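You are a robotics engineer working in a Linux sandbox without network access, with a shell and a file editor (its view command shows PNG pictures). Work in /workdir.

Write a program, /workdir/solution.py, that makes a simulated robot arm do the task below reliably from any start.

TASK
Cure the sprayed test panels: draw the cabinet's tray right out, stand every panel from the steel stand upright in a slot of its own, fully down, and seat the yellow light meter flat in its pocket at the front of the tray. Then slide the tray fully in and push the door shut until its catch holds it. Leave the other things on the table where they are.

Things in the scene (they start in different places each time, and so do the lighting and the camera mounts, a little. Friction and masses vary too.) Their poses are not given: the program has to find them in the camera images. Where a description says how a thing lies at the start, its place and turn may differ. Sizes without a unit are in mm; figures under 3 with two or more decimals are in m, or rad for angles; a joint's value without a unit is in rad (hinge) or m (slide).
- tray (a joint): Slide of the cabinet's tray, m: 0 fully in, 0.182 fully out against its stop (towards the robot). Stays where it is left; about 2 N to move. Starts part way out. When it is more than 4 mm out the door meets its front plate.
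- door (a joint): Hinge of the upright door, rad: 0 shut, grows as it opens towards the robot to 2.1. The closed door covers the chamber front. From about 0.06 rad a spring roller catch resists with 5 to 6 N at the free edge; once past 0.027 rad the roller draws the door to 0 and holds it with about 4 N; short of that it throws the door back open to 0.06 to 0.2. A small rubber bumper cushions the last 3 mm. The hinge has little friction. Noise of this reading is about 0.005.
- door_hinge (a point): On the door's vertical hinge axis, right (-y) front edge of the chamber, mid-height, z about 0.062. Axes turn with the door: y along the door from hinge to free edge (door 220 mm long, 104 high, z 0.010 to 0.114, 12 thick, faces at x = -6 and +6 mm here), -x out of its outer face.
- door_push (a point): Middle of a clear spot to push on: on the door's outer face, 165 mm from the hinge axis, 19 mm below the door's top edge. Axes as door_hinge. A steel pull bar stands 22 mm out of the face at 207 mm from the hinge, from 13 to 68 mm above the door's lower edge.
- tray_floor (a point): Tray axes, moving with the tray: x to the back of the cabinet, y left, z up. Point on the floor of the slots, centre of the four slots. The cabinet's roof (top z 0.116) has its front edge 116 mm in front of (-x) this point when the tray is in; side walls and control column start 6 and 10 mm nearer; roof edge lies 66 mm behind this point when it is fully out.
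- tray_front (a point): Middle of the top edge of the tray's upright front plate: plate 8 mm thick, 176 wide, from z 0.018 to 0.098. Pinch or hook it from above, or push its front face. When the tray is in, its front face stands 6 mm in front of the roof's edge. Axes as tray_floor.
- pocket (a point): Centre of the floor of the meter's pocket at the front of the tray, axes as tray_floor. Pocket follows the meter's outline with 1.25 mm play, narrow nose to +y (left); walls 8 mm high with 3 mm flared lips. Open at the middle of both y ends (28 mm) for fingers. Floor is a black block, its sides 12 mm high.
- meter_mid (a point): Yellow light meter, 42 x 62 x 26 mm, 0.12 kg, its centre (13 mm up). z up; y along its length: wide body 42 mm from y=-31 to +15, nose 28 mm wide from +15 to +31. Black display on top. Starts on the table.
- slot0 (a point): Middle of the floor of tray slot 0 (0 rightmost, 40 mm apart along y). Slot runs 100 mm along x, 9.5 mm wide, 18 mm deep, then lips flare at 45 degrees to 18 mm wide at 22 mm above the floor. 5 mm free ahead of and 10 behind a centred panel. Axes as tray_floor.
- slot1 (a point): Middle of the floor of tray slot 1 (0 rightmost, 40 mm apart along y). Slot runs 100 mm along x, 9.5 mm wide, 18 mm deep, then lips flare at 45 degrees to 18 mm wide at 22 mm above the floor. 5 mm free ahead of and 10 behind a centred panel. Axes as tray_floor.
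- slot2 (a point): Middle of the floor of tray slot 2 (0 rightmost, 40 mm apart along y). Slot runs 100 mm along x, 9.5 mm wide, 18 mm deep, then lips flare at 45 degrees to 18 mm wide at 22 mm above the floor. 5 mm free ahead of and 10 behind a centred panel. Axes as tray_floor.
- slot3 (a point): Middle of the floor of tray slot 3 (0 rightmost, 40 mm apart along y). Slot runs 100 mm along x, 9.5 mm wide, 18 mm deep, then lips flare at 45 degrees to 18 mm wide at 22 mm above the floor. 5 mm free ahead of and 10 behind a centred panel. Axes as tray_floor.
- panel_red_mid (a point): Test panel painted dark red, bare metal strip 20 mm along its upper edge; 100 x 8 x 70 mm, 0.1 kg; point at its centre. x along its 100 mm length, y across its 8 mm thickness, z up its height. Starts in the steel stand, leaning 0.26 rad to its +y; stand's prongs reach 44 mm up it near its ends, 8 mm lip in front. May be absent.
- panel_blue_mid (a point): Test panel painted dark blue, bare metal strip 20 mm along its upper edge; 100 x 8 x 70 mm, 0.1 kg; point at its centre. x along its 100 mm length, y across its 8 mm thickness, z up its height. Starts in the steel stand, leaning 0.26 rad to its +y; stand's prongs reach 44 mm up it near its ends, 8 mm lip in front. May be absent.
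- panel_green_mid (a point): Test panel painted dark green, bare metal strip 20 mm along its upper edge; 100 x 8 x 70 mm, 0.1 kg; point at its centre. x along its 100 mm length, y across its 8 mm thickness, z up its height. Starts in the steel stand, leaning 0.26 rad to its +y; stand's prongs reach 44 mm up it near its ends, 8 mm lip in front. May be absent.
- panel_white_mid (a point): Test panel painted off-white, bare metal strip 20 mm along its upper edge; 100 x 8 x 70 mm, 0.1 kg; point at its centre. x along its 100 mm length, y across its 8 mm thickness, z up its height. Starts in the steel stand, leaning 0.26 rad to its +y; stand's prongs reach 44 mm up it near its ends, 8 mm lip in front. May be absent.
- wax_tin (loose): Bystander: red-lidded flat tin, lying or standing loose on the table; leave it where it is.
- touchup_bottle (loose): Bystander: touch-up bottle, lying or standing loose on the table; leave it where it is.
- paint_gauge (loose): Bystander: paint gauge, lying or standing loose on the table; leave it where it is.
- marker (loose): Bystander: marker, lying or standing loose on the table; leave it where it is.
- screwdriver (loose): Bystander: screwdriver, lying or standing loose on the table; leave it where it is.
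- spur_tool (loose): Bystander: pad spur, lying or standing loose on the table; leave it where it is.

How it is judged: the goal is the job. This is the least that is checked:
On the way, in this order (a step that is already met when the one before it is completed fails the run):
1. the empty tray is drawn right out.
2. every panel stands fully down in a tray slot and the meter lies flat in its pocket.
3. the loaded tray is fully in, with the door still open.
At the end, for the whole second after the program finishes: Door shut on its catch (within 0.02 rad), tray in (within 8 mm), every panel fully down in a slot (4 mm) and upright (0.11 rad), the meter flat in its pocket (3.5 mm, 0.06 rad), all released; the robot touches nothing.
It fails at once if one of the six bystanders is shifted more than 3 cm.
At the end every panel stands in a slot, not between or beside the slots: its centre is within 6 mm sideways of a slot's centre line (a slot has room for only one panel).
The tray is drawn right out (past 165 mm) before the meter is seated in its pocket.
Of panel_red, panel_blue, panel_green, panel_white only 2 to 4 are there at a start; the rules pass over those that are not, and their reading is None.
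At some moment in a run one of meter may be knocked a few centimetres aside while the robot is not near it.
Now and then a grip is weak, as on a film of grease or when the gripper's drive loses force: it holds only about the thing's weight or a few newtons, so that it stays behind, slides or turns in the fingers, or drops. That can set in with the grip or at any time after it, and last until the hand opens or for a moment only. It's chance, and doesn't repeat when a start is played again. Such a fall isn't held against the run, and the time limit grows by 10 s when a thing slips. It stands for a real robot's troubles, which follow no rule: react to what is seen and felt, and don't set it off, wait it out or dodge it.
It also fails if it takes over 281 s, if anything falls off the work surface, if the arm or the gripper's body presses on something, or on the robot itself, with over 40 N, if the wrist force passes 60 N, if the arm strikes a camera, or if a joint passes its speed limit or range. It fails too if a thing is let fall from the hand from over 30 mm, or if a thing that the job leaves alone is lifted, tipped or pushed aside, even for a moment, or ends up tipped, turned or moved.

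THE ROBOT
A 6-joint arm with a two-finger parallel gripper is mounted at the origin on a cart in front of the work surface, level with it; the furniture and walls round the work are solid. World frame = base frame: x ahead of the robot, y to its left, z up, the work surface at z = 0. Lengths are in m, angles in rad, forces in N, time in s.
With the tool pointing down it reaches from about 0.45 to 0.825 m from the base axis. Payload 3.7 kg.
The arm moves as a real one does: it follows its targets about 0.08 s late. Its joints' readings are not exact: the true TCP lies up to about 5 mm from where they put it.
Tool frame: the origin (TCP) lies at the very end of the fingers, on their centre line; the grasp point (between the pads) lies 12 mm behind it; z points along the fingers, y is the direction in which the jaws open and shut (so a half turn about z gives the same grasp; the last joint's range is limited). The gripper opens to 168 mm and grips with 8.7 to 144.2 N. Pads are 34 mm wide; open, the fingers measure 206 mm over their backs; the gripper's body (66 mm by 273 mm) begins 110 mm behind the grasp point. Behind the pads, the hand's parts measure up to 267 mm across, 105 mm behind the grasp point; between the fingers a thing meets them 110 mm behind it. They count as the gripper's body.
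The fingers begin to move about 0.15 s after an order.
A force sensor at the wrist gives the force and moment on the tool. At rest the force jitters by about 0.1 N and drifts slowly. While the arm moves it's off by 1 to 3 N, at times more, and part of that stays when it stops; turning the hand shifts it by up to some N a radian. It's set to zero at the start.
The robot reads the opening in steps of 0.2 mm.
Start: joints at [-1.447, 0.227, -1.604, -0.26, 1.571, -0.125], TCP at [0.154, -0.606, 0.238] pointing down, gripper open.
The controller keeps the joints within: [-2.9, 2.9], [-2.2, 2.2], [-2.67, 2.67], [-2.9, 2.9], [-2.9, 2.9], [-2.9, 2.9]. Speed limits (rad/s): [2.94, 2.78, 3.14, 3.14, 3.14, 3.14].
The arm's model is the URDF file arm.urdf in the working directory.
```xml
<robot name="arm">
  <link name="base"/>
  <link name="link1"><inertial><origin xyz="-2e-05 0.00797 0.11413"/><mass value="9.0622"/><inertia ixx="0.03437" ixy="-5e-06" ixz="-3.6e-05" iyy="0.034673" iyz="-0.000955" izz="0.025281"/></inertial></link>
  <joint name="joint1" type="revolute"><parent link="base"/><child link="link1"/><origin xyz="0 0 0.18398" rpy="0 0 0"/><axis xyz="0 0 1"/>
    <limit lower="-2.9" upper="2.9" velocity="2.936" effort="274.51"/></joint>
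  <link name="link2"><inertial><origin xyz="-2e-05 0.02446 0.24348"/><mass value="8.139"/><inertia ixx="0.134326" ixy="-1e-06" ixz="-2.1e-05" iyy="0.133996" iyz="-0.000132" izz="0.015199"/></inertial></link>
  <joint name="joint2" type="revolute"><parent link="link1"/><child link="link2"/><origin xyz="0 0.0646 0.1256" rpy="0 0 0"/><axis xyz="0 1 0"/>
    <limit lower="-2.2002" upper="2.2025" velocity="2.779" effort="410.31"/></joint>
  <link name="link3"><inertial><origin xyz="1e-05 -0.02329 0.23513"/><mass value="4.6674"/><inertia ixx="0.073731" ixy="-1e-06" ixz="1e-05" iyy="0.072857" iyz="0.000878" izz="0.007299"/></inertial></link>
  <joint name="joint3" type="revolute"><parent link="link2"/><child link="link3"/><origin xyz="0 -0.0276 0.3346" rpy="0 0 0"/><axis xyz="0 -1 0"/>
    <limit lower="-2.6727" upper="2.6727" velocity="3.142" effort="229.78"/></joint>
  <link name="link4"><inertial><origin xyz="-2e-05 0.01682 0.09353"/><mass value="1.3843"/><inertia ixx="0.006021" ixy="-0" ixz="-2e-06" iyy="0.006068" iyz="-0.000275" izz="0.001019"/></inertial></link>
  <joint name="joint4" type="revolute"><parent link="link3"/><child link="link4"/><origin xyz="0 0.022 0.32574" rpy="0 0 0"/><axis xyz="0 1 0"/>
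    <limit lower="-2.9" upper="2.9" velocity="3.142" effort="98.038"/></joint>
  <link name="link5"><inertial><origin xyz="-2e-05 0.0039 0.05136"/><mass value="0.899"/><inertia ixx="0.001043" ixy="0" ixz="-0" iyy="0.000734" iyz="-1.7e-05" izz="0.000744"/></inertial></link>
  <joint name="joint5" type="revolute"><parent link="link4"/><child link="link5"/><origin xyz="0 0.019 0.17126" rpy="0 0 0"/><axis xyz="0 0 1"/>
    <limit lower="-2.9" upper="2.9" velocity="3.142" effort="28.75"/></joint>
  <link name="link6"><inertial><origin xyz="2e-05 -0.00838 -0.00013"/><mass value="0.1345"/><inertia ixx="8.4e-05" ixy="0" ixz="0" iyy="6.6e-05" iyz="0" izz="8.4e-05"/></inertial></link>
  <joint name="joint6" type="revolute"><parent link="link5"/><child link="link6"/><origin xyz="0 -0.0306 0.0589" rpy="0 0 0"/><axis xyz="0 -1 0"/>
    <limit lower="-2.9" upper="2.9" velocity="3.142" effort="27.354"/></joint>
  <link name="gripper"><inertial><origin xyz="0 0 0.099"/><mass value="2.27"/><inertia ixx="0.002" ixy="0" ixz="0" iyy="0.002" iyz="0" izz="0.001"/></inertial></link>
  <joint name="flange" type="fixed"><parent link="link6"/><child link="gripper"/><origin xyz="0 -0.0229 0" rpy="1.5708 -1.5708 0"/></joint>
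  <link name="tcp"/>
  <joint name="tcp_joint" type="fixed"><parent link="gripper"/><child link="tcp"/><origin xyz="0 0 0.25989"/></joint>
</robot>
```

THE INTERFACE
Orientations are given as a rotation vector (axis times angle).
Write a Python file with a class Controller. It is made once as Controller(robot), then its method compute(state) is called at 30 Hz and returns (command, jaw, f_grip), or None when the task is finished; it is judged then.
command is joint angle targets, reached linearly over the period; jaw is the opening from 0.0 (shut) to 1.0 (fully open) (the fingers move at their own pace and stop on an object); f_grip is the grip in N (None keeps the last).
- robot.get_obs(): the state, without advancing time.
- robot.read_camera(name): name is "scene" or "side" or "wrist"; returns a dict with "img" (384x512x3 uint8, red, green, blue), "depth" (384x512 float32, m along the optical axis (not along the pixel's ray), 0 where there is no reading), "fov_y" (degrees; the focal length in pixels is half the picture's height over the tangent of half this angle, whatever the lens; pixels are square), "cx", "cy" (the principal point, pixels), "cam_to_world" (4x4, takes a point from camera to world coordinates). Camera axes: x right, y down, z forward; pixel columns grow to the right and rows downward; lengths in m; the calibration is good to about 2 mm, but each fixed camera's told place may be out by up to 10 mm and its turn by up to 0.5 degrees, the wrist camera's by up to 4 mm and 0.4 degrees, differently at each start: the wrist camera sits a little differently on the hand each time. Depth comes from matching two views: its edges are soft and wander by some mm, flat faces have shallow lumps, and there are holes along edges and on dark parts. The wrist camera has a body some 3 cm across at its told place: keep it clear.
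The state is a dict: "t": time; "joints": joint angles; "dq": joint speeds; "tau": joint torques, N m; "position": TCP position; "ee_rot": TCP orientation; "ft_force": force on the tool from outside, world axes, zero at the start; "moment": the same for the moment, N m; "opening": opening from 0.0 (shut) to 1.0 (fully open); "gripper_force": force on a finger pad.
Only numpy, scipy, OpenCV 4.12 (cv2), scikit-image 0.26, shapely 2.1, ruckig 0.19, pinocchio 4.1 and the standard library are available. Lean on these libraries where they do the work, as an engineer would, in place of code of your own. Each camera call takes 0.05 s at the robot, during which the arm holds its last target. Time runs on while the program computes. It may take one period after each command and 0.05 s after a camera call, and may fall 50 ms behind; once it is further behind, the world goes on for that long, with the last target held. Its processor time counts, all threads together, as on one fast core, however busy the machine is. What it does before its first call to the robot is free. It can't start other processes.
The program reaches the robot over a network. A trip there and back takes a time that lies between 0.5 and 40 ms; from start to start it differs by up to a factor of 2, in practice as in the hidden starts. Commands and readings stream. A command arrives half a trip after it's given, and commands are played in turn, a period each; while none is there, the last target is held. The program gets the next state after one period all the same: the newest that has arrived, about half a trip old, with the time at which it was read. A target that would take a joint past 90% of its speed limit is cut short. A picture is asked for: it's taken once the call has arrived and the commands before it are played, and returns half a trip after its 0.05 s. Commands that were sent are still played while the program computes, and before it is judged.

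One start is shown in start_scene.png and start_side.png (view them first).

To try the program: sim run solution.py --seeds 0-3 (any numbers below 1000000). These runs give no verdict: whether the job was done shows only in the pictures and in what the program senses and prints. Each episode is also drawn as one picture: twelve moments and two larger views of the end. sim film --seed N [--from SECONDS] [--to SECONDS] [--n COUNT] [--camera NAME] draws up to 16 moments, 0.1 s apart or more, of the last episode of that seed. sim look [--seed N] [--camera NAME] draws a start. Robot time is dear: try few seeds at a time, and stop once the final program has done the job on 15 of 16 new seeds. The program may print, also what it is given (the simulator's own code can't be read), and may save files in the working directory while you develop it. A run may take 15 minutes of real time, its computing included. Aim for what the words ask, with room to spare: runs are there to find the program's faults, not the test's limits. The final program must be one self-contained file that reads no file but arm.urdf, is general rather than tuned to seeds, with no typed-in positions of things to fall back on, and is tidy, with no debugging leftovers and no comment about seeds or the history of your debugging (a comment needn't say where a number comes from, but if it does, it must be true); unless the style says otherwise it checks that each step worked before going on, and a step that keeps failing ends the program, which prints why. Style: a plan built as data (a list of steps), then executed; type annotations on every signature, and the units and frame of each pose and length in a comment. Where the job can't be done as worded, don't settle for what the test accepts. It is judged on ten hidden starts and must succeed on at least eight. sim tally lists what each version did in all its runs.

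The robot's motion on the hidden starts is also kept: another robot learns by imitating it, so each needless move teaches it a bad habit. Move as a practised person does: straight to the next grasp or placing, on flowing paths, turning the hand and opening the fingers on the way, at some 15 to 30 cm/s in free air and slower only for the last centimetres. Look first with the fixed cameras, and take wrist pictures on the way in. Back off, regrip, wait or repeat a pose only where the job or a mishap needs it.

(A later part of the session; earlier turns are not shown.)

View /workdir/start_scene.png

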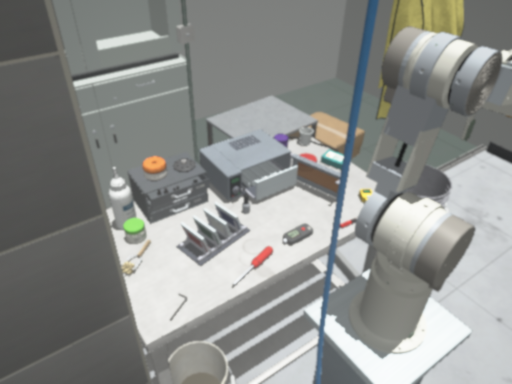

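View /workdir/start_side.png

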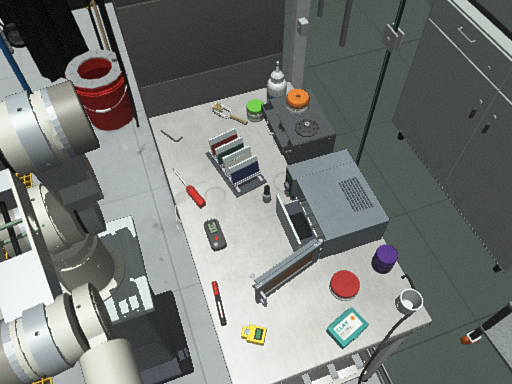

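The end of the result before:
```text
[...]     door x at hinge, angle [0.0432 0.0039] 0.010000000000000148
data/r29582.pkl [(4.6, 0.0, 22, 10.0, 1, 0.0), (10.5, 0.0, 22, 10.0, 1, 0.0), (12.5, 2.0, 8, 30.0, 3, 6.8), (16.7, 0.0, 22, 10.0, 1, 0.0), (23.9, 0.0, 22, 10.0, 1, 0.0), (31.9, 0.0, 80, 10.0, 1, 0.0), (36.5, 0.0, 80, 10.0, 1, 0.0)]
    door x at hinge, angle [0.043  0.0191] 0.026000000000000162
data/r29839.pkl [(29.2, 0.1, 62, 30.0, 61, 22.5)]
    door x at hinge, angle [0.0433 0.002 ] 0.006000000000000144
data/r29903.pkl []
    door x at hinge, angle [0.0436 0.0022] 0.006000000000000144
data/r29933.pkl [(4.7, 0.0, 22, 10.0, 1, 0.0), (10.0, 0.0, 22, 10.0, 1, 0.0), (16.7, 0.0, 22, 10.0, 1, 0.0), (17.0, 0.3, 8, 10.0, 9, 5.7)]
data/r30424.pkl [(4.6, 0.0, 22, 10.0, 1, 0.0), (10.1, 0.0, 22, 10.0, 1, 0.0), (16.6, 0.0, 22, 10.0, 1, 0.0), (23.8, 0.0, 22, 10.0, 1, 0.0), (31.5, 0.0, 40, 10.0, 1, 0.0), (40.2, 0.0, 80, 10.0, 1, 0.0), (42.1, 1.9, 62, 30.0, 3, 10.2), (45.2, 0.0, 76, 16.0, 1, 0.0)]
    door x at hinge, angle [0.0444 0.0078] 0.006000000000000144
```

```bash
cd /workdir; python - <<'E'
import sys;sys.path.insert(0,'dev')
from ed import *
between("    def cross(","    def guarded(",'''    def cross(self, hand: Frame, height: float, jaw: float | None = None,
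              speed: float = FAST) -> Motion:
        """Go to a pose, rising first and coming down last so as to cross `height` m up.

        The gap between the pads changes to `jaw` m once the fingers are up in the clear.
        """
        ends = (self.target, hand)
        direct = (np.linalg.norm((ends[0] - ends[1])[:2, 3]) < 0.01
                  and abs(yaw_of(relative(*ends))) < 0.1)
        legs = [(at_height(end, height), speed) for end in ends
                if end[2, 3] < height and not direct]
        for _ in self.move(*legs, (hand, speed)):
            if jaw is not None and (direct or self.hand[2, 3] > height - 0.04):
                self.jaw = jaw
            yield
        self.jaw = self.jaw if jaw is None else jaw

''')
rep('''    def look_from(self, hand: Frame, height: float) -> Generator[None, None, View]:
        """Cross to a pose, at least `height` m up, and take a wrist view there."""
        yield from self.arm.cross(hand, height)
''','''    def look_from(self, hand: Frame, height: float,
                  jaw: float | None = None) -> Generator[None, None, View]:
        """Cross to a pose (see `Arm.cross`) and take a wrist view there."""
        yield from self.arm.cross(hand, height, jaw)
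''')
rep('''        arm.jaw = PLATE_THICKNESS + self.PLAY
        view = yield from self.look_from(at_height(self.tray @ grasp, self.CLEAR_Z), self.CLEAR_Z)
''','''        view = yield from self.look_from(at_height(self.tray @ grasp, self.CLEAR_Z), self.CLEAR_Z,
                                         PLATE_THICKNESS + self.PLAY)
''')
rep('''        self.tray = locate_plate(view, self.cabinet)
        yield from arm.lower''','''        self.tray = locate_plate(view, self.cabinet)
        self.door = door_angle(view, self.cabinet)
        yield from arm.lower''')
rep('''        arm.jaw = PANEL_THICKNESS + self.PLAY + 2 * PANEL_HEIGHT * abs(tip)
        yield from arm.cross(above, self.CLEAR_Z - 0.01)
''','''        yield from arm.cross(above, self.CLEAR_Z - 0.005,
                             PANEL_THICKNESS + self.PLAY + 2 * PANEL_HEIGHT * abs(tip))
''')
rep("yield from arm.release(PANEL_THICKNESS + self.PLAY)","yield from arm.release(PANEL_THICKNESS + 0.010)")
between('''        arm = self.arm
        above = within_wrist_range(''','''        yield from arm.pinch(size''','''        arm = self.arm
        jaw = size + self.PLAY + 0.004
        above = within_wrist_range(at(*meter[:3, 3], yaw_of(meter)) @ grasp @ at(z=0.06))
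        by_door = door_sidestep(door_frame(self.cabinet, self.door), above, jaw, 0.035).any()
        if by_door or above[2, 3] > self.CLEAR_Z - 0.05:
            above = at_height(above, max(above[2, 3], self.CLEAR_Z))
        far = np.linalg.norm((above - arm.target)[:2, 3]) > 0.03
        view = yield from self.look_from(above, self.CLEAR_Z + 0.005 if far else above[2, 3], jaw)
        meter = locate_meter(view)
        with suppress(Mishap):
            self.door = door_angle(view, self.cabinet)
        print("    meter near", meter[:3,3].round(4), round(yaw_of(meter),3), by_door, self.door)
        hand = within_wrist_range(meter @ grasp)
        aside = at(*door_sidestep(door_frame(self.cabinet, self.door), hand, jaw, 0.005))
        print("    aside", aside[:2, 3])
        start = at_height(aside @ hand, above[2, 3])
        if aside[:2, 3].any() or np.abs(start - above).max() > 0.15 or np.abs(start - above)[:3, 3].max() > 0.02:
            yield from arm.move((start, BRISK))
            yield from arm.tick(8)
        over = hand @ at(z=METER_GRIP_DEPTH + 0.018)
        if aside[:2, 3].any():  # the back of a finger eases the door out of the way
            yield from arm.lower((aside @ over, BRISK), (over, SLOW))
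        yield from arm.lower((over, BRISK), (hand, GENTLE))
''')
rep('''def held_pose(''','''def door_sidestep(door: Frame, hand: Frame, jaw: float, margin: float) -> Array:
    """Shift (x, y m) out from the door's face that lets the fingers pass `margin` m from it.

    `jaw` is the gap between the pads, m.
    """
    leaf = shapely.union_all([shapely.box(*box) for box in DOOR_BOXES])
    reach = jaw / 2 + FINGER_THICKNESS
    corners = np.array([(x * FINGER_HALF_WIDTH, y * reach, 0.0, 1.0)
                        for x, y in ((-1, -1), (-1, 1), (1, 1), (1, -1))])
    corners = (corners @ relative(door, hand).T)[:, :2]
    outward, shift = np.sign(corners[:, 0].mean()), 0.0
    while leaf.distance(shapely.Polygon(corners + [shift, 0.0])) < margin:
        shift += 0.002 * outward
    return door[:2, 0] * shift


def held_pose(''')
rep("DOOR_PUSH_Y =","DOOR_BOXES = ((-0.006, 0.0, 0.016, 0.220), (-0.028, 0.200, 0.040, 0.214))  # leaf; bar and striker\nDOOR_PUSH_Y =")
rep('''        self.arm.jaw = METER_LENGTH + self.PLAY
        view = yield from self.look_from(at_height(self.arm.target, 0.16), 0.16)
''','''        view = yield from self.look_from(at_height(self.arm.target, 0.17), 0.17,
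                                         METER_LENGTH + self.PLAY)
''')
between('''        yield from arm.move((at_height(arm.target, 0.125), FAST))''','''        if not stuck:''','''        yield from arm.cross(self.tray @ at(-0.010) @ push, self.CLEAR_Z - 0.005, 0.0, BRISK)
        stuck = yield from arm.guarded(
            arm.move((self.tray @ at(0.005) @ push, SLOW), (home @ at(-0.003) @ push, BRISK)),
            home[:3, 0], 25.0, settle=False)
''')
rep('''        self.tray = locate_slots(view, self.cabinet @ at(slide))
''','''        self.tray = locate_slots(view, self.cabinet @ at(slide))
        with suppress(Mishap):
            self.door = door_angle(view, self.cabinet)
''')
rep('''        self.door = door_angle(view, self.cabinet)
        held = held_pose(view, METER''','''        self.door = door_angle(view, self.cabinet)
        held = held_pose(view, METER''')
save()
E
cat > dev/inj.py <<'E'
_C2=Controller
class Controller(_C2):
    """test only: lets the first panel fall part way across"""
    n=0; frac=None
    def compute(s,st):
        out=super().compute(st)
        if out and s.arm.load=="the panel" and s.n==0 and len(s.filled)==NFILLED:
            if s.frac is None: s.frac=FRAC(s); print('frac',s.frac)
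            y0=s.waiting[0][1,3];y1=s.tray[1,3]+.06-.04*NFILLED
            if (y0-st['position'][1])/(y0-y1)>s.frac and st['position'][2]>.14: s.n=1; print('inject',st['t'],st['position'])
        if out and 0<s.n<9: s.n+=1; out=(out[0],0.0105/.168,out[2])
        return out
E
cat dev/inj.py > dev/i1.py; cat >> dev/i1.py <<'E'
NFILLED=0
FRAC=lambda s:[-.05,.05,.2,.35,.5,.65][int(s.stand[1]*2000+s.stand[0]*400)%6]
def _rp(s):
    here=s.arm.hand
    yield from s.look_from(at(here[0,3]-.07,here[1,3],.21,yaw_of(s.cabinet)),.21,.03)
    s.overview(); s.waiting=[]; s.plan[:]=[]
Controller.recover_panel=_rp
E
bash dev/run.sh 20-27 dev/i1.py > dev/out2.txt; bash dev/f.sh < dev/out2.txt
```

```text
seed 20: ran (14.83 s, 0.22 s of it while the program computed)
  peaks (forces smoothed over 0.04 s; joint_speed as a share of its limit): {'wrist_N': 15.59, 'joint_speed': 0.36}
    rec 29057
        panels 2 [(0.4394, 0.1816, 0.0915, -0.19, -0.26), (0.448, 0.2252, 0.0916, -0.174, -0.26)]
    frac 0.65
    inject 11.2167 [0.5378873  0.05416813 0.17540573]
     11.8 s  load panel 1: the panel slipped out of the hand
seed 21: ran (14.9 s, 0.13 s of it while the program computed)
  peaks (forces smoothed over 0.04 s; joint_speed as a share of its limit): {'wrist_N': 17.41, 'joint_speed': 0.27}
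    rec 28811
        panels 4 [(0.4598, 0.1904, 0.0916, 0.324, -0.26), (0.4468, 0.2333, 0.0916, 0.329, -0.26), (0.4333, 0.2759, 0.0915, 0.335, -0.26), (0.4196, 0.3181, 0.0913, 0.331, -0.26)]
    frac 0.35
    inject 11.3333 [0.50421329 0.1175876  0.17771677]
     11.8 s  load panel 1: the panel slipped out of the hand
seed 22: ran (14.8 s, 0.16 s of it while the program computed)
  peaks (forces smoothed over 0.04 s; joint_speed as a share of its limit): {'wrist_N': 16.78, 'joint_speed': 0.28}
    rec 27743
        panels 3 [(0.4233, 0.1892, 0.0914, 0.33, -0.26), (0.3934, 0.2731, 0.0915, 0.322, -0.26), (0.3813, 0.3161, 0.0914, 0.344, -0.26)]
    frac 0.35
    inject 11.225 [0.48142514 0.11354479 0.17749509]
     11.7 s  load panel 1: the panel slipped out of the hand
seed 23: ran (13.28 s, 0.17 s of it while the program computed)
  peaks (forces smoothed over 0.04 s; joint_speed as a share of its limit): {'wrist_N': 19.39, 'joint_speed': 0.38}
    rec 28375
        panels 2 [(0.4557, 0.1395, 0.0917, -0.225, -0.26), (0.4775, 0.2262, 0.0915, -0.236, -0.26)]
    frac 0.65
     10.4 s  load panel 1: the panel slipped out of the hand
seed 24: ran (14.87 s, 0.13 s of it while the program computed)
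  peaks (forces smoothed over 0.04 s; joint_speed as a share of its limit): {'wrist_N': 18.29, 'joint_speed': 0.34}
    rec 30244
        panels 2 [(0.5244, 0.2276, 0.0915, -0.289, -0.26), (0.5548, 0.3118, 0.0915, -0.289, -0.26)]
    frac 0.2
    inject 11.2583 [0.53845286 0.17378396 0.17651212]
     11.8 s  load panel 1: the panel slipped out of the hand
seed 25: ran (14.24 s, 0.17 s of it while the program computed)
  peaks (forces smoothed over 0.04 s; joint_speed as a share of its limit): {'wrist_N': 16.99, 'joint_speed': 0.4}
    rec 27232
        panels 2 [(0.5197, 0.167, 0.0913, -0.402, -0.26), (0.5753, 0.2887, 0.0917, -0.427, -0.26)]
    frac -0.05
    inject 10.7917 [0.52067489 0.16074085 0.14079426]
     11.3 s  load panel 1: the panel slipped out of the hand
seed 26: ran (14.32 s, 0.14 s of it while the program computed)
  peaks (forces smoothed over 0.04 s; joint_speed as a share of its limit): {'wrist_N': 17.71, 'joint_speed': 0.27}
    rec 28413
        panels 4 [(0.4897, 0.2004, 0.0914, -0.098, -0.26), (0.4956, 0.2444, 0.0915, -0.091, -0.26), (0.5019, 0.2885, 0.0917, -0.093, -0.26), (0.5009, 0.3336, 0.0916, -0.087, -0.26)]
    frac 0.05
    inject 10.875 [0.49703785 0.18707394 0.15692269]
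     11.4 s  load panel 1: the panel slipped out of the hand
seed 27: ran (14.87 s, 0.13 s of it while the program computed)
  peaks (forces smoothed over 0.04 s; joint_speed as a share of its limit): {'wrist_N': 20.16, 'joint_speed': 0.29}
    rec 29294
        panels 4 [(0.5249, 0.2246, 0.0915, 0.283, -0.26), (0.5098, 0.2667, 0.0917, 0.29, -0.26), (0.4968, 0.3096, 0.0916, 0.3, -0.26), (0.4839, 0.3525, 0.0913, 0.301, -0.26)]
    frac 0.35
    inject 11.2583 [0.54720523 0.15220305 0.17789069]
     11.8 s  load panel 1: the panel slipped out of the hand
8 run
```

```bash
cd /workdir; python - <<'E'
import sys;sys.path.insert(0,'dev')
from u import *
ims=[]
for k in (29057,28811,27743,28375,30244,27232,28413,29294):
    log,pics=load(k);ims.append(cv2.resize(pics[-2]['img'][:290,:,::-1],None,fx=1.6,fy=1.6,interpolation=cv2.INTER_CUBIC))
cv2.imwrite('pics/m.png',np.vstack([np.hstack(ims[i:i+2]) for i in range(0,8,2)]))
E
python dev/lg.py 28375 9.8 10.6 2
```

View /workdir/pics/m.png

```text
9.84 [454.6 134.7  73.3] [454.9 134.7  73.8] [-0.3  2.8 -1.6] 7.9 10.0
9.91 [454.8 135.6  76.9] [455.  134.7  73.7] [ 0.2  2.5 -0.5] 7.9 10.0
9.97 [455.3 137.5  84.2] [455.  134.7  73.7] [-0.2  3.2  1.7] 7.9 10.0
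10.04 [455.5 138.5  97.2] [454.8 134.7  73.6] [1.  2.3 0.4] 7.9 10.0
10.11 [455.5 138.5 116. ] [453.8 134.8  73.8] [ 1.3  3.2 -2.7] 7.9 17.7
10.18 [455.5 138.5 134.8] [452.7 135.3  76. ] [ 0.2  3.3 -4.3] 8.1 17.8
10.24 [456.  137.9 153.6] [452.5 135.9  81.7] [ 0.5  2.9 -3.5] 8.1 17.8
10.31 [462.2 131.  169.3] [452.7 136.5  90.9] [-0.6  0.6 -2.6] 7.6 17.8
10.38 [467.9 124.8 173.4] [453.3 136.8 103.6] [-1.2  1.2 -2.7] 2.2 0.0
10.44 [467.9 124.8 173.4] [454.9 136.9 119.3] [-1.5  2.6 -0.9] 0.4 0.0
10.51 [467.9 124.8 173.4] [457.7 136.  135.9] [-0.7  1.5  1.2] 0.4 0.0
10.57 [467.9 124.8 173.4] [460.8 133.9 150.9] [0.3 0.7 1.8] 0.4 0.0
```

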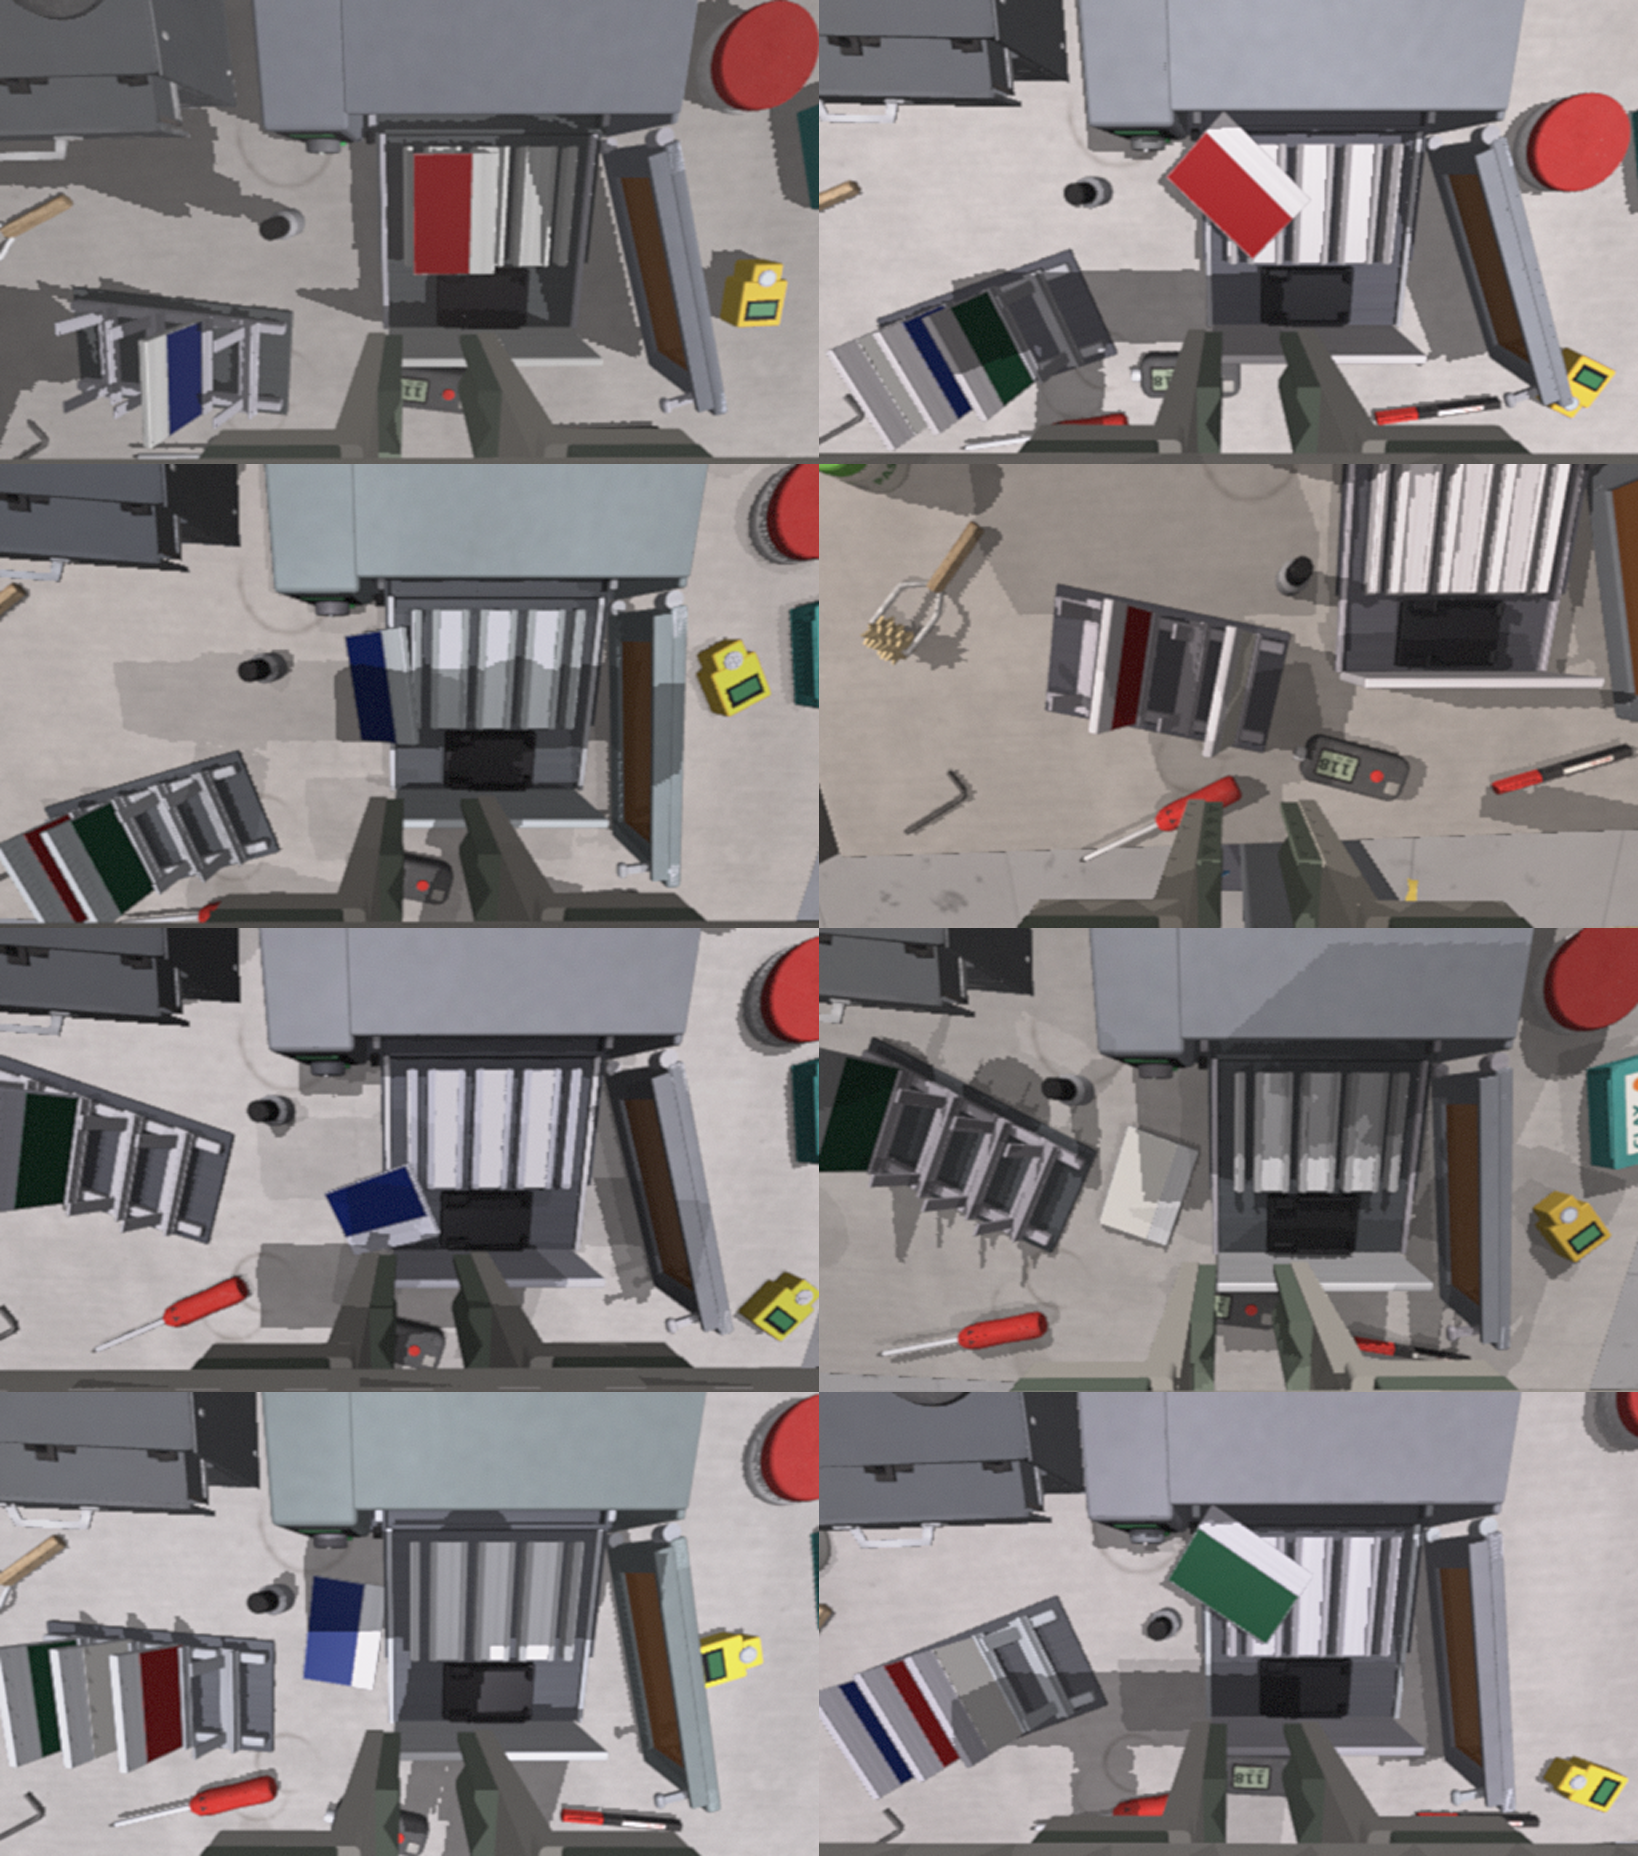

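```bash
cd /workdir; python - <<'E'
import sys;sys.path.insert(0,'dev')
from ed import *
rep('''    def cloud(self, frame''','''    @cached_property
    def heights(self) -> Array:
        """Picture of heights above the table, m, with gaps filled from their nearest neighbours."""
        nearest = ndimage.distance_transform_edt(~self.usable, return_distances=False,
                                                 return_indices=True)
        return (self.points[..., 2][tuple(nearest)] - self.floor).astype(np.float32)

    def near(self, centre: Array, radius: float) -> Array:
        """Mask of the usable pixels within `radius` m of `centre` (x, y m)."""
        x, y = self.points[..., 0] - centre[0], self.points[..., 1] - centre[1]
        return self.usable & (x ** 2 + y ** 2 < radius ** 2)

    def cloud(self, frame''')
between("    def around(","    def crossings(","")
rep("view.around(edge[:2, 3], 0.1)[::2]","view.points[view.near(edge[:2, 3], 0.11)][::2]")
rep('''    near = np.hypot(view.points[..., 0] - centre[0], view.points[..., 1] - centre[1]) < 0.21
    ridge = view.usable & crest & narrow & near & (height > lowest) & (height < highest)
''','''    ridge = view.near(centre, 0.21) & crest & narrow & (height > lowest) & (height < highest)
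''')
rep('''def find_edges(view: View, centre: Array, lowest: float, highest: float) -> list[Frame]:''','''def find_edges(view: View, centre: Array, lowest: float, highest: float,
               shortest: float) -> list[Frame]:''')
rep('''between `lowest` and `highest` m above the table.
''','''between `lowest` and `highest` m above the table; at least `shortest` m
    of each must be in view.
''')
rep("if not 0.04 < length","if not shortest < length")
rep("STAND_TOP_Z - 0.01, STAND_TOP_Z + 0.006)","STAND_TOP_Z - 0.01, STAND_TOP_Z + 0.006,\n                                        0.04)")
rep('''    return [edge @ turned([leans[best], 0, 0])
            for edge''','''    return [PANEL.refine(view, edge @ turned([leans[best], 0, 0]), 0.002, "a panel", free=(1,))
            for edge''')
rep('''PANEL = Outline(''','''PANEL_FACE = Outline((-PANEL_LENGTH / 2, -PANEL_HEIGHT / 2, PANEL_LENGTH / 2, PANEL_HEIGHT / 2))
PANEL = Outline(''')
rep("PANEL_GRIP_DEPTH =","STRIP_HEIGHT = 0.020\nPANEL_GRIP_DEPTH =")
between("def hand_fits(","def door_sidestep(",'''def find_lying(view: View, centre: Array) -> Frame | None:
    """Frame of a panel that lies near `centre` (x, y m), with y out of its upper face."""
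    smooth = cv2.GaussianBlur(view.heights, (0, 0), 1.2)
    bent = abs(smooth - cv2.GaussianBlur(smooth, (0, 0), 2.0)) > 0.0005
    flat = ~ndimage.binary_dilation(bent) & (smooth > 0.004) & (smooth < ROOF_Z)
    patches, count = ndimage.label(ndimage.binary_opening(flat, iterations=2))
    patches *= view.near(centre, 0.25)
    for index in np.flatnonzero(np.bincount(patches.ravel(), minlength=count + 1)[1:] > 700) + 1:
        points = view.points[patches == index].astype(float)
        middle = points.mean(axis=0)
        normal = np.linalg.svd(points - middle, full_matrices=False)[2][2]
        tilt = Rotation.align_vectors([normal * np.sign(normal[2])], [[0, 0, 1]])[0]
        plane = at(*middle) @ turned(tilt.as_rotvec())
        (x, y), sides, angle = cv2.minAreaRect(local(plane, points)[:, :2].astype(np.float32))
        if not (0.07 < max(sides) < PANEL_LENGTH + 0.004 and 0.04 < min(sides) < PANEL_HEIGHT):
            continue
        guess = plane @ at(x, y, 0.0, np.radians(angle + 90 * (sides[0] < sides[1])))
        with suppress(Mishap):
            face = PANEL_FACE.refine(view, guess, 0.005, "a panel")
            face = max((face, face @ at(yaw=np.pi)), key=lambda way: strip_contrast(view, way))
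            return (face @ at(0.0, -PANEL_HEIGHT / 2, -PANEL_THICKNESS / 2)
                    @ turned([np.pi / 2, 0, 0]))
    return None


def strip_contrast(view: View, face: Frame) -> float:
    """Change of colour where the paint ends, if the bare strip is at this face's -y edge."""
    x, y, z = view.cloud(face).T
    colours = np.log(view.image[view.usable] + 4.0)
    y = y + PANEL_HEIGHT / 2 - STRIP_HEIGHT
    changes = []
    for place in np.linspace(-0.04, 0.04, 7):
        sides = [colours[(abs(x - place) < 0.006) & (abs(y - offset) < 0.002) & (abs(z) < 0.004)]
                 for offset in (-0.005, 0.005)]
        if len(sides[0]) and len(sides[1]):
            change = sides[0].mean(axis=0) - sides[1].mean(axis=0)
            changes.append(0.2 * abs(change.mean()) + change.std())  # shadows change little hue
    return float(np.median(changes)) if changes else 0.0


def count_inside(points: Array, box: Box, margin: float) -> int:
    """How many `points` lie within `margin` m of `box`; all in one frame, m."""
    return int(np.all((points > np.subtract(box[0], margin)) & (points < np.add(box[1], margin)),
                      axis=1).sum())


def hand_fits(hand: Frame, obstacles: Array, margin: float) -> bool:
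    """Whether the gripper's body and the camera stay `margin` m from `obstacles` (points, m)."""
    points = local(hand, obstacles)
    return count_inside(points, BODY_BOX, margin) + count_inside(points, CAMERA_BOX, margin) < 8


def finger_clash(hand: Frame, jaw: float, obstacles: Array) -> int:
    """How many `obstacles` (points, m) are in the way of the fingers, opened by `jaw` m."""
    points = local(hand, obstacles)
    points[:, 1] = abs(points[:, 1])
    return count_inside(points, ((-FINGER_HALF_WIDTH, jaw / 2 + 0.001, 0.0005),
                                 (FINGER_HALF_WIDTH, jaw / 2 + FINGER_THICKNESS, 0.15)), 0.001)


def end_grasps(lean: float) -> list[Frame]:
    """Hand poses, in the frame of a lying panel, for taking it by its two ends.

    The hand leans `lean` rad from square above the face towards the bare strip.
    """
    corner = at(0.0, -0.003, -0.018 + 0.01 * min(lean / ROLL_LEAN, 1.0) if lean >= 0 else -0.05)
    hand = (corner @ turned([lean - np.pi / 2, 0, 0])
            @ at(y=FINGER_HALF_WIDTH if lean >= 0 else -FINGER_HALF_WIDTH))
    return [hand @ at(yaw=yaw) for yaw in (-np.pi / 2, np.pi / 2)]


def lying_grasps() -> Iterator[tuple[Frame, float]]:
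    """Ways to lift a lying panel: hand pose in its frame, and its size (m) between the pads."""
    for lean in (0.0, 0.3, -0.3, 0.6, -0.6):
        for hand in end_grasps(lean):
            yield hand, PANEL_LENGTH
    for along in (0.0, 0.02, -0.02):
        for yaw in (0.0, np.pi):
            yield (at(along, -0.003, -PANEL_HEIGHT / 2) @ turned([-np.pi / 2, 0, 0]) @ at(yaw=yaw),
                   PANEL_HEIGHT)


def stood_up(lying: Frame, floor: float) -> Frame:
    """Frame of a lying panel once it stands on the same spot of a table `floor` m high."""
    return at(*(lying @ at(z=-PANEL_HEIGHT / 2))[:2, 3], floor + PANEL_HEIGHT, yaw_of(lying))


def clear_spots(view: View) -> Array:
    """Places (x, y m) where bare table shows all round, with room for a panel and the fingers."""
    cell = 0.01  # m
    points, saturation = view.scattered, view.hsv()[view.usable][:, 1]
    level = abs(points[:, 2] - view.floor) < 0.009
    bare = plan_view(points[level, :2], cell) > 0
    bare &= plan_view(points[(points[:, 2] < 0.05) & (~level | (saturation > 90)), :2], cell) < 2
    return (np.argwhere(ndimage.distance_transform_edt(bare) * cell > 0.065) + 0.5) * cell - [0, 1]


''')
rep("Motion = Iterator","Box = tuple[Sequence[float], Sequence[float]]  # lowest and highest corner\nMotion = Iterator")
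rep("0.260))  # lowest and highest corner","0.260))")
rep("STAND_LEAN =","ROLL_LEAN = 0.65  # rad that the hand leans to take a lying panel which it will stand up\nSTAND_LEAN =")
between("    def command(","    def halt(",'''    def solve(self, hand: Frame, joints: Array) -> Array:
        """Joint angles (rad) near `joints` for a hand pose."""
        tool = pin.SE3(hand @ HAND_TO_TOOL)
        for _ in range(4):
            jacobian = pin.computeFrameJacobian(self.model, self.data, joints, self.tcp)
            pin.framesForwardKinematics(self.model, self.data, joints)
            error = pin.log6(self.data.oMf[self.tcp].actInv(tool)).vector
            joints = joints + np.linalg.solve(jacobian.T @ jacobian + 1e-5 * np.eye(6),
                                              jacobian.T @ error)
        return joints

    def reaches(self, hand: Frame) -> bool:
        """Whether the arm takes this pose with its wrist well clear of its base and the table."""
        joints = self.joints
        for vector in np.linspace(self.goal, to_vector(hand), 8):
            joints = self.solve(to_frame(vector), joints)
        x, y, z = self.data.oMi[4].translation
        return bool(np.hypot(x, y) > 0.22 and z > 0.22 and 0.5 < -joints[2] < 2.5
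                    and abs(joints[4] - np.pi / 2) < 1.2 and abs(joints[5]) < WRIST_RANGE - 0.2)

    def command(self) -> tuple[Array, float, float]:
        """This period's joint targets (rad), jaw opening (0 to 1) and grip (N)."""
        self.trail.append(self.goal)
        joints = self.solve(to_frame(self.SMOOTHING @ np.array(self.trail)), self.joints)
        self.joints = np.clip(joints, self.model.lowerPositionLimit + 0.02,
                              self.model.upperPositionLimit - 0.02)
        return self.joints, self.jaw / JAW_SPAN, self.grip

''')
between('''        points = view.scattered
        self.tall''','''        yield from self.arm.tick()

    def draw''','''        points = view.scattered
        self.clutter = points[(abs(points[:, 2] - 0.26) < 0.24) & (np.hypot(*points.T[:2]) < 1.0)]
''')
rep('''        self.tall: Array  # points (m) on walls and other things the hand cannot pass over
''','''        self.clutter: Array  # points (m) on the walls and the things on the table
''')
rep('''        for tip in np.linspace(''','''        tall = self.clutter[self.clutter[:, 2] > ROOF_Z + 0.01]
        for tip in np.linspace(''')
rep("hand_fits(above, self.tall, 0.018)","hand_fits(above, tall, 0.018)")
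rep("yield from arm.move((grasp @ at(z=0.015), GENTLE))\n        arm.grip = FIRM_GRIP","arm.grip = FIRM_GRIP\n        yield from arm.move((grasp @ at(z=0.022), 0.07))")
rep('''        arm.load = "the panel"
        arm.grip = FIRM_GRIP
''','''        arm.load, arm.grip = "the panel", FIRM_GRIP
''')
between("    def recover_panel(","    # Meter ---",'''    def recover_panel(self) -> Motion:
        """Find the panel that left the hand, and bring it to where it can be taken again."""
        place = self.arm.hand[:2, 3]
        while not self.arm.load:
            hand = at(*max(np.linalg.norm(place) - 0.1, 0.44) * unit(place), 0.21)
            view = yield from self.look_from(hand @ at(yaw=neutral_yaw(hand)), 0.21, 0.06)
            with suppress(Mishap):
                self.track_tray(view)
            for slot in self.free_slots():
                if panel_seated(view, self.tray, slot):
                    self.note_loaded(slot)
                    return
            standing = self.find_stray(view, place)
            if standing is not None:
                print("    standing", to_vector(standing).round(3))
                self.waiting[0] = standing
                return
            lying = find_lying(view, place)
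            if lying is None:
                raise Mishap("cannot find the panel")
            print("    lying", lying[:3].round(3).tolist())
            grasp, size, goal = self.plan_rescue(view, lying)
            print("    rescue", to_vector(lying @ grasp).round(3), size, to_vector(goal @ grasp).round(3))
            yield from self.move_lying(lying, grasp, size, goal)
            place = goal[:2, 3]

    def find_stray(self, view: View, place: Array) -> Frame | None:
        """Frame of the standing panel nearest `place` (x, y m) that is not one of the others."""
        others = self.waiting[1:] + [self.tray @ slot_seat(slot) for slot in self.filled]
        edges = find_edges(view, place, 0.05, ROOF_Z + 0.01, 0.088)
        for edge in sorted(edges, key=lambda edge: np.linalg.norm(edge[:2, 3] - place)):
            if all(np.linalg.norm(relative(other, edge)[1:3, 3]) > 0.01 for other in others):
                for panel in leaning(view, [edge], np.arange(-1.3, 1.31, 0.052)):
                    if abs(panel[2, 1]) < 0.5:
                        return panel
        return None

    def plan_rescue(self, view: View, lying: Frame) -> tuple[Frame, float, Frame]:
        """How to take a lying panel (see `lying_grasps`), and the frame to bring it to.

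        It is stood up where it lies if there is room, or else laid where there is.
        """
        x, y, z = view.cloud(lying).T
        own = (abs(x) < PANEL_LENGTH / 2 + 0.002) & (abs(y) < 0.008) & (abs(z + 0.035) < 0.037)
        nearby = view.scattered[~own & (view.scattered[:, 2] > view.floor + 0.003)]
        clutter = np.r_[self.clutter, nearby[::6]]

        def possible(hand: Frame) -> bool:
            return hand_fits(hand, clutter, 0.008) and self.arm.reaches(hand)

        def rolling_grasp(panel: Frame) -> Frame | None:
            return next((grasp for grasp in end_grasps(ROLL_LEAN) if possible(panel @ grasp)
                         and possible(stood_up(panel, view.floor) @ grasp)), None)

        if lying[2, 1] > 0.99 and lying[2, 3] < view.floor + PANEL_THICKNESS:
            grasp = rolling_grasp(lying)
            if grasp is not None and finger_clash(lying @ grasp, PANEL_LENGTH + 0.01, nearby) < 25:
                return grasp, PANEL_LENGTH, stood_up(lying, view.floor)
        grasps = [(grasp, size) for grasp, size in lying_grasps()
                  if finger_clash(lying @ grasp, size + 0.01, nearby) < 25
                  and (lying @ grasp)[2, 2] > 0.75 and possible(lying @ grasp)]
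        spots = clear_spots(self.overview())
        spots = spots[abs(np.linalg.norm(spots, axis=1) - 0.6) < 0.12]
        spots = spots[np.argsort(np.linalg.norm(spots - lying[:2, 3], axis=1))]
        print("    options", len(grasps), len(spots))
        for spot, turn in product(spots[::3] if grasps else (), (0, 180, 30, -30, 150, -150)):
            goal = (at(*spot, view.floor + PANEL_THICKNESS / 2,
                       np.arctan2(spot[1], spot[0]) + np.radians(turn))
                    @ turned([np.pi / 2, 0, 0]) @ at(z=PANEL_HEIGHT / 2))
            if rolling_grasp(goal) is not None:
                for grasp, size in grasps:
                    if possible(goal @ grasp):
                        return grasp, size, goal
        raise Mishap("there is no room to pick the fallen panel up")

    def move_lying(self, panel: Frame, grasp: Frame, size: float, goal: Frame) -> Motion:
        """Take a lying panel `size` m across with the hand at `grasp` (its frame) to `goal`."""
        arm = self.arm
        hand, release = panel @ grasp, goal @ grasp
        rolling = goal[2, 2] > 0.9
        yield from arm.cross(hand @ at(z=0.05), self.CLEAR_Z + 0.02, size + 0.01, BRISK)
        yield from arm.tick(8)
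        yield from arm.lower((hand, SLOW))
        yield from arm.pinch(size, "the fallen panel")
        arm.load, arm.grip = "the panel", 2 * FIRM_GRIP
        try:
            yield from arm.move((at(z=0.02) @ hand, SLOW))
            yield from arm.cross(at(z=0.02) @ release, 0.11 if rolling else 0.17, speed=BRISK)
            yield from arm.settle()
            yield from arm.guarded(arm.move((release, SLOW / 2)), self.DOWN, 6.0)
        except Mishap as mishap:
            self.report(str(mishap))
        yield from arm.release(size + 0.02)
        yield from arm.move((arm.target @ at(z=0.05), GENTLE))

''')
rep('''        yield from self.slot_panel(max(set(range(len(SLOT_Y))) - set(self.filled)))
''','''        yield from self.slot_panel(self.free_slots()[-1])

    def free_slots(self) -> list[int]:
        return [slot for slot in range(len(SLOT_Y)) if slot not in self.filled]

    def note_loaded(self, slot: int) -> None:
        self.waiting.pop(0)
        self.filled.append(slot)
''')
rep('''            raise Mishap("the panel is not fully down in its slot")
        self.waiting.pop(0)
        self.filled.append(slot)
''','''            raise Mishap("the panel is not fully down in its slot")
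        self.note_loaded(slot)
''')
rep("seat = at(0.0, SLOT_Y[slot], SLOT_FLOOR_Z + PANEL_HEIGHT)  # the panel, in the tray frame","seat = slot_seat(slot)")
rep('''def panel_seated(''','''def slot_seat(slot: int) -> Frame:
    """Frame of a panel that is fully down in `slot`, in the tray frame."""
    return at(0.0, SLOT_Y[slot], SLOT_FLOOR_Z + PANEL_HEIGHT)


def panel_seated(''')
rep("top = at_height(tray, view.floor + SLOT_FLOOR_Z + PANEL_HEIGHT) @ at(y=SLOT_Y[slot])","top = at_height(tray, view.floor) @ slot_seat(slot)")
rep("import chain","import chain, product")
save()
E
cat > dev/t11.py <<'E'
from t1 import *
from u import *
class R:
    def read_camera(s,n): return s.p[n]
def ctl(k,last=-2):
    log,pics=load(k);W=[p for p in pics if p['name']=='wrist'];r=R();c=Controller(r);c.arm.sense(log[0][0]);r.p={'wrist':pics[0],'side':pics[1]}
    list(c.survey());V=lambda p:c.wrist.view(p,p['st']['opening']*.168)
    c.cabinet=locate_cabinet(V(W[1]),c.cabinet,.008);c.tray=c.cabinet
    v=V(W[3]);E=[at(*e[:3,3],yaw_of(e)) for e in find_edges(v,c.stand,.081,.097,.04)];c.waiting=sorted(leaning(v,E,(-.26,.26)),key=lambda p:p[1,3])
    print(k,'shift',[round(min((relative(e,p)[1,3] for e in E),key=abs)*1e3,1) for p in c.waiting])
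    c.arm.trail.clear();c.arm.sense(pics[last]['st']);r.p={'wrist':pics[last],'side':pics[last+1]}
    return c,V(pics[last]),pics[last]
if __name__=='__main__':
  ims=[]
  for k in (29057,28811,27743,28375,30244,27232,28413,29294,29933):
    c,v,p=ctl(k,7 if k==29933 else -2);place=v.hand[:2,3]+[.07,0];im=p['img'][:290,:,::-1].copy()
    def draw(T,pts,col):
        Q=local(v.hand@c.wrist.mount,(np.c_[pts,np.ones(len(pts))]@T.T)[:,:3]);f=192/np.tan(np.radians(p['fov_y'])/2)
        cv2.polylines(im,[(Q[:,:2]/Q[:,2:]*f+[p['cx'],p['cy']]).round().astype(np.int32)],True,col)
    t=time.process_time()
    S=c.find_stray(v,place);L=find_lying(v,place)
    if S is not None: print('  standing',to_vector(S),to_vector(c.waiting[0]))
    if L is not None:
        draw(L,np.array([[-.05,.004,0],[.05,.004,0],[.05,.004,-.07],[-.05,.004,-.07],[-.05,.004,0],[0,.004,-.02],[.05,.004,0]]),(0,255,0))
        try:
            g,size,goal=c.plan_rescue(v,L);print('  ',to_vector(L@g),size,to_vector(goal@g),goal[2,2].round(1))
            for sg in(-1,1):draw(L@g,np.array([[-.017,sg*(size/2+.005),0],[.017,sg*(size/2+.005),0],[.017,sg*(size/2+.024),0],[-.017,sg*(size/2+.024),0]]),(0,255,255))
        except Mishap as e:print('  ',e)
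    print('   t',time.process_time()-t)
    ims.append(cv2.resize(im,None,fx=1.3,fy=1.3))
  cv2.imwrite('pics/m.png',np.vstack([np.hstack(ims[i:i+3]) for i in range(0,9,3)]))
E
OMP_NUM_THREADS=1 OPENBLAS_NUM_THREADS=1 python dev/t11.py
```

View /workdir/pics/m.png

```text
29057 shift [np.float64(0.4), np.float64(0.4)]
    options 3 0
   there is no room to pick the fallen panel up
   t 0.425711755
28811 shift [np.float64(0.5), np.float64(0.3), np.float64(0.5), np.float64(0.4)]
    options 4 0
   there is no room to pick the fallen panel up
   t 0.3862868009999998
27743 shift [np.float64(0.4), np.float64(0.4), np.float64(0.5)]
   t 0.1350599309999998
28375 shift [np.float64(0.4), np.float64(0.4)]
  standing [ 0.4541  0.1402  0.0911 -0.2311 -0.2027  0.0468] [ 0.4558  0.1398  0.0916 -0.2253 -0.2534  0.0581]
   t 0.36610912099999915
30244 shift [np.float64(0.4), np.float64(0.4)]
    options 3 1
   there is no room to pick the fallen panel up
   t 0.5735896769999993
27232 shift [np.float64(0.3), np.float64(0.5)]
    options 1 2
   there is no room to pick the fallen panel up
   t 0.5905636869999995
28413 shift [np.float64(0.4), np.float64(0.4), np.float64(0.4), np.float64(0.5)]
    options 0 40
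   there is no room to pick the fallen panel up
   t 0.47476039699999895
29294 shift [np.float64(0.4), np.float64(0.4), np.float64(0.4), np.float64(0.4)]
    options 2 2
   there is no room to pick the fallen panel up
   t 0.5281816419999998
29933 shift [np.float64(0.4), np.float64(0.4)]
  standing [ 0.6555  0.2982  0.1183  1.5323 -0.0658 -0.0492] [ 0.4958  0.2716  0.0916 -0.0087 -0.26    0.0023]
   t 0.25311043499999997
```

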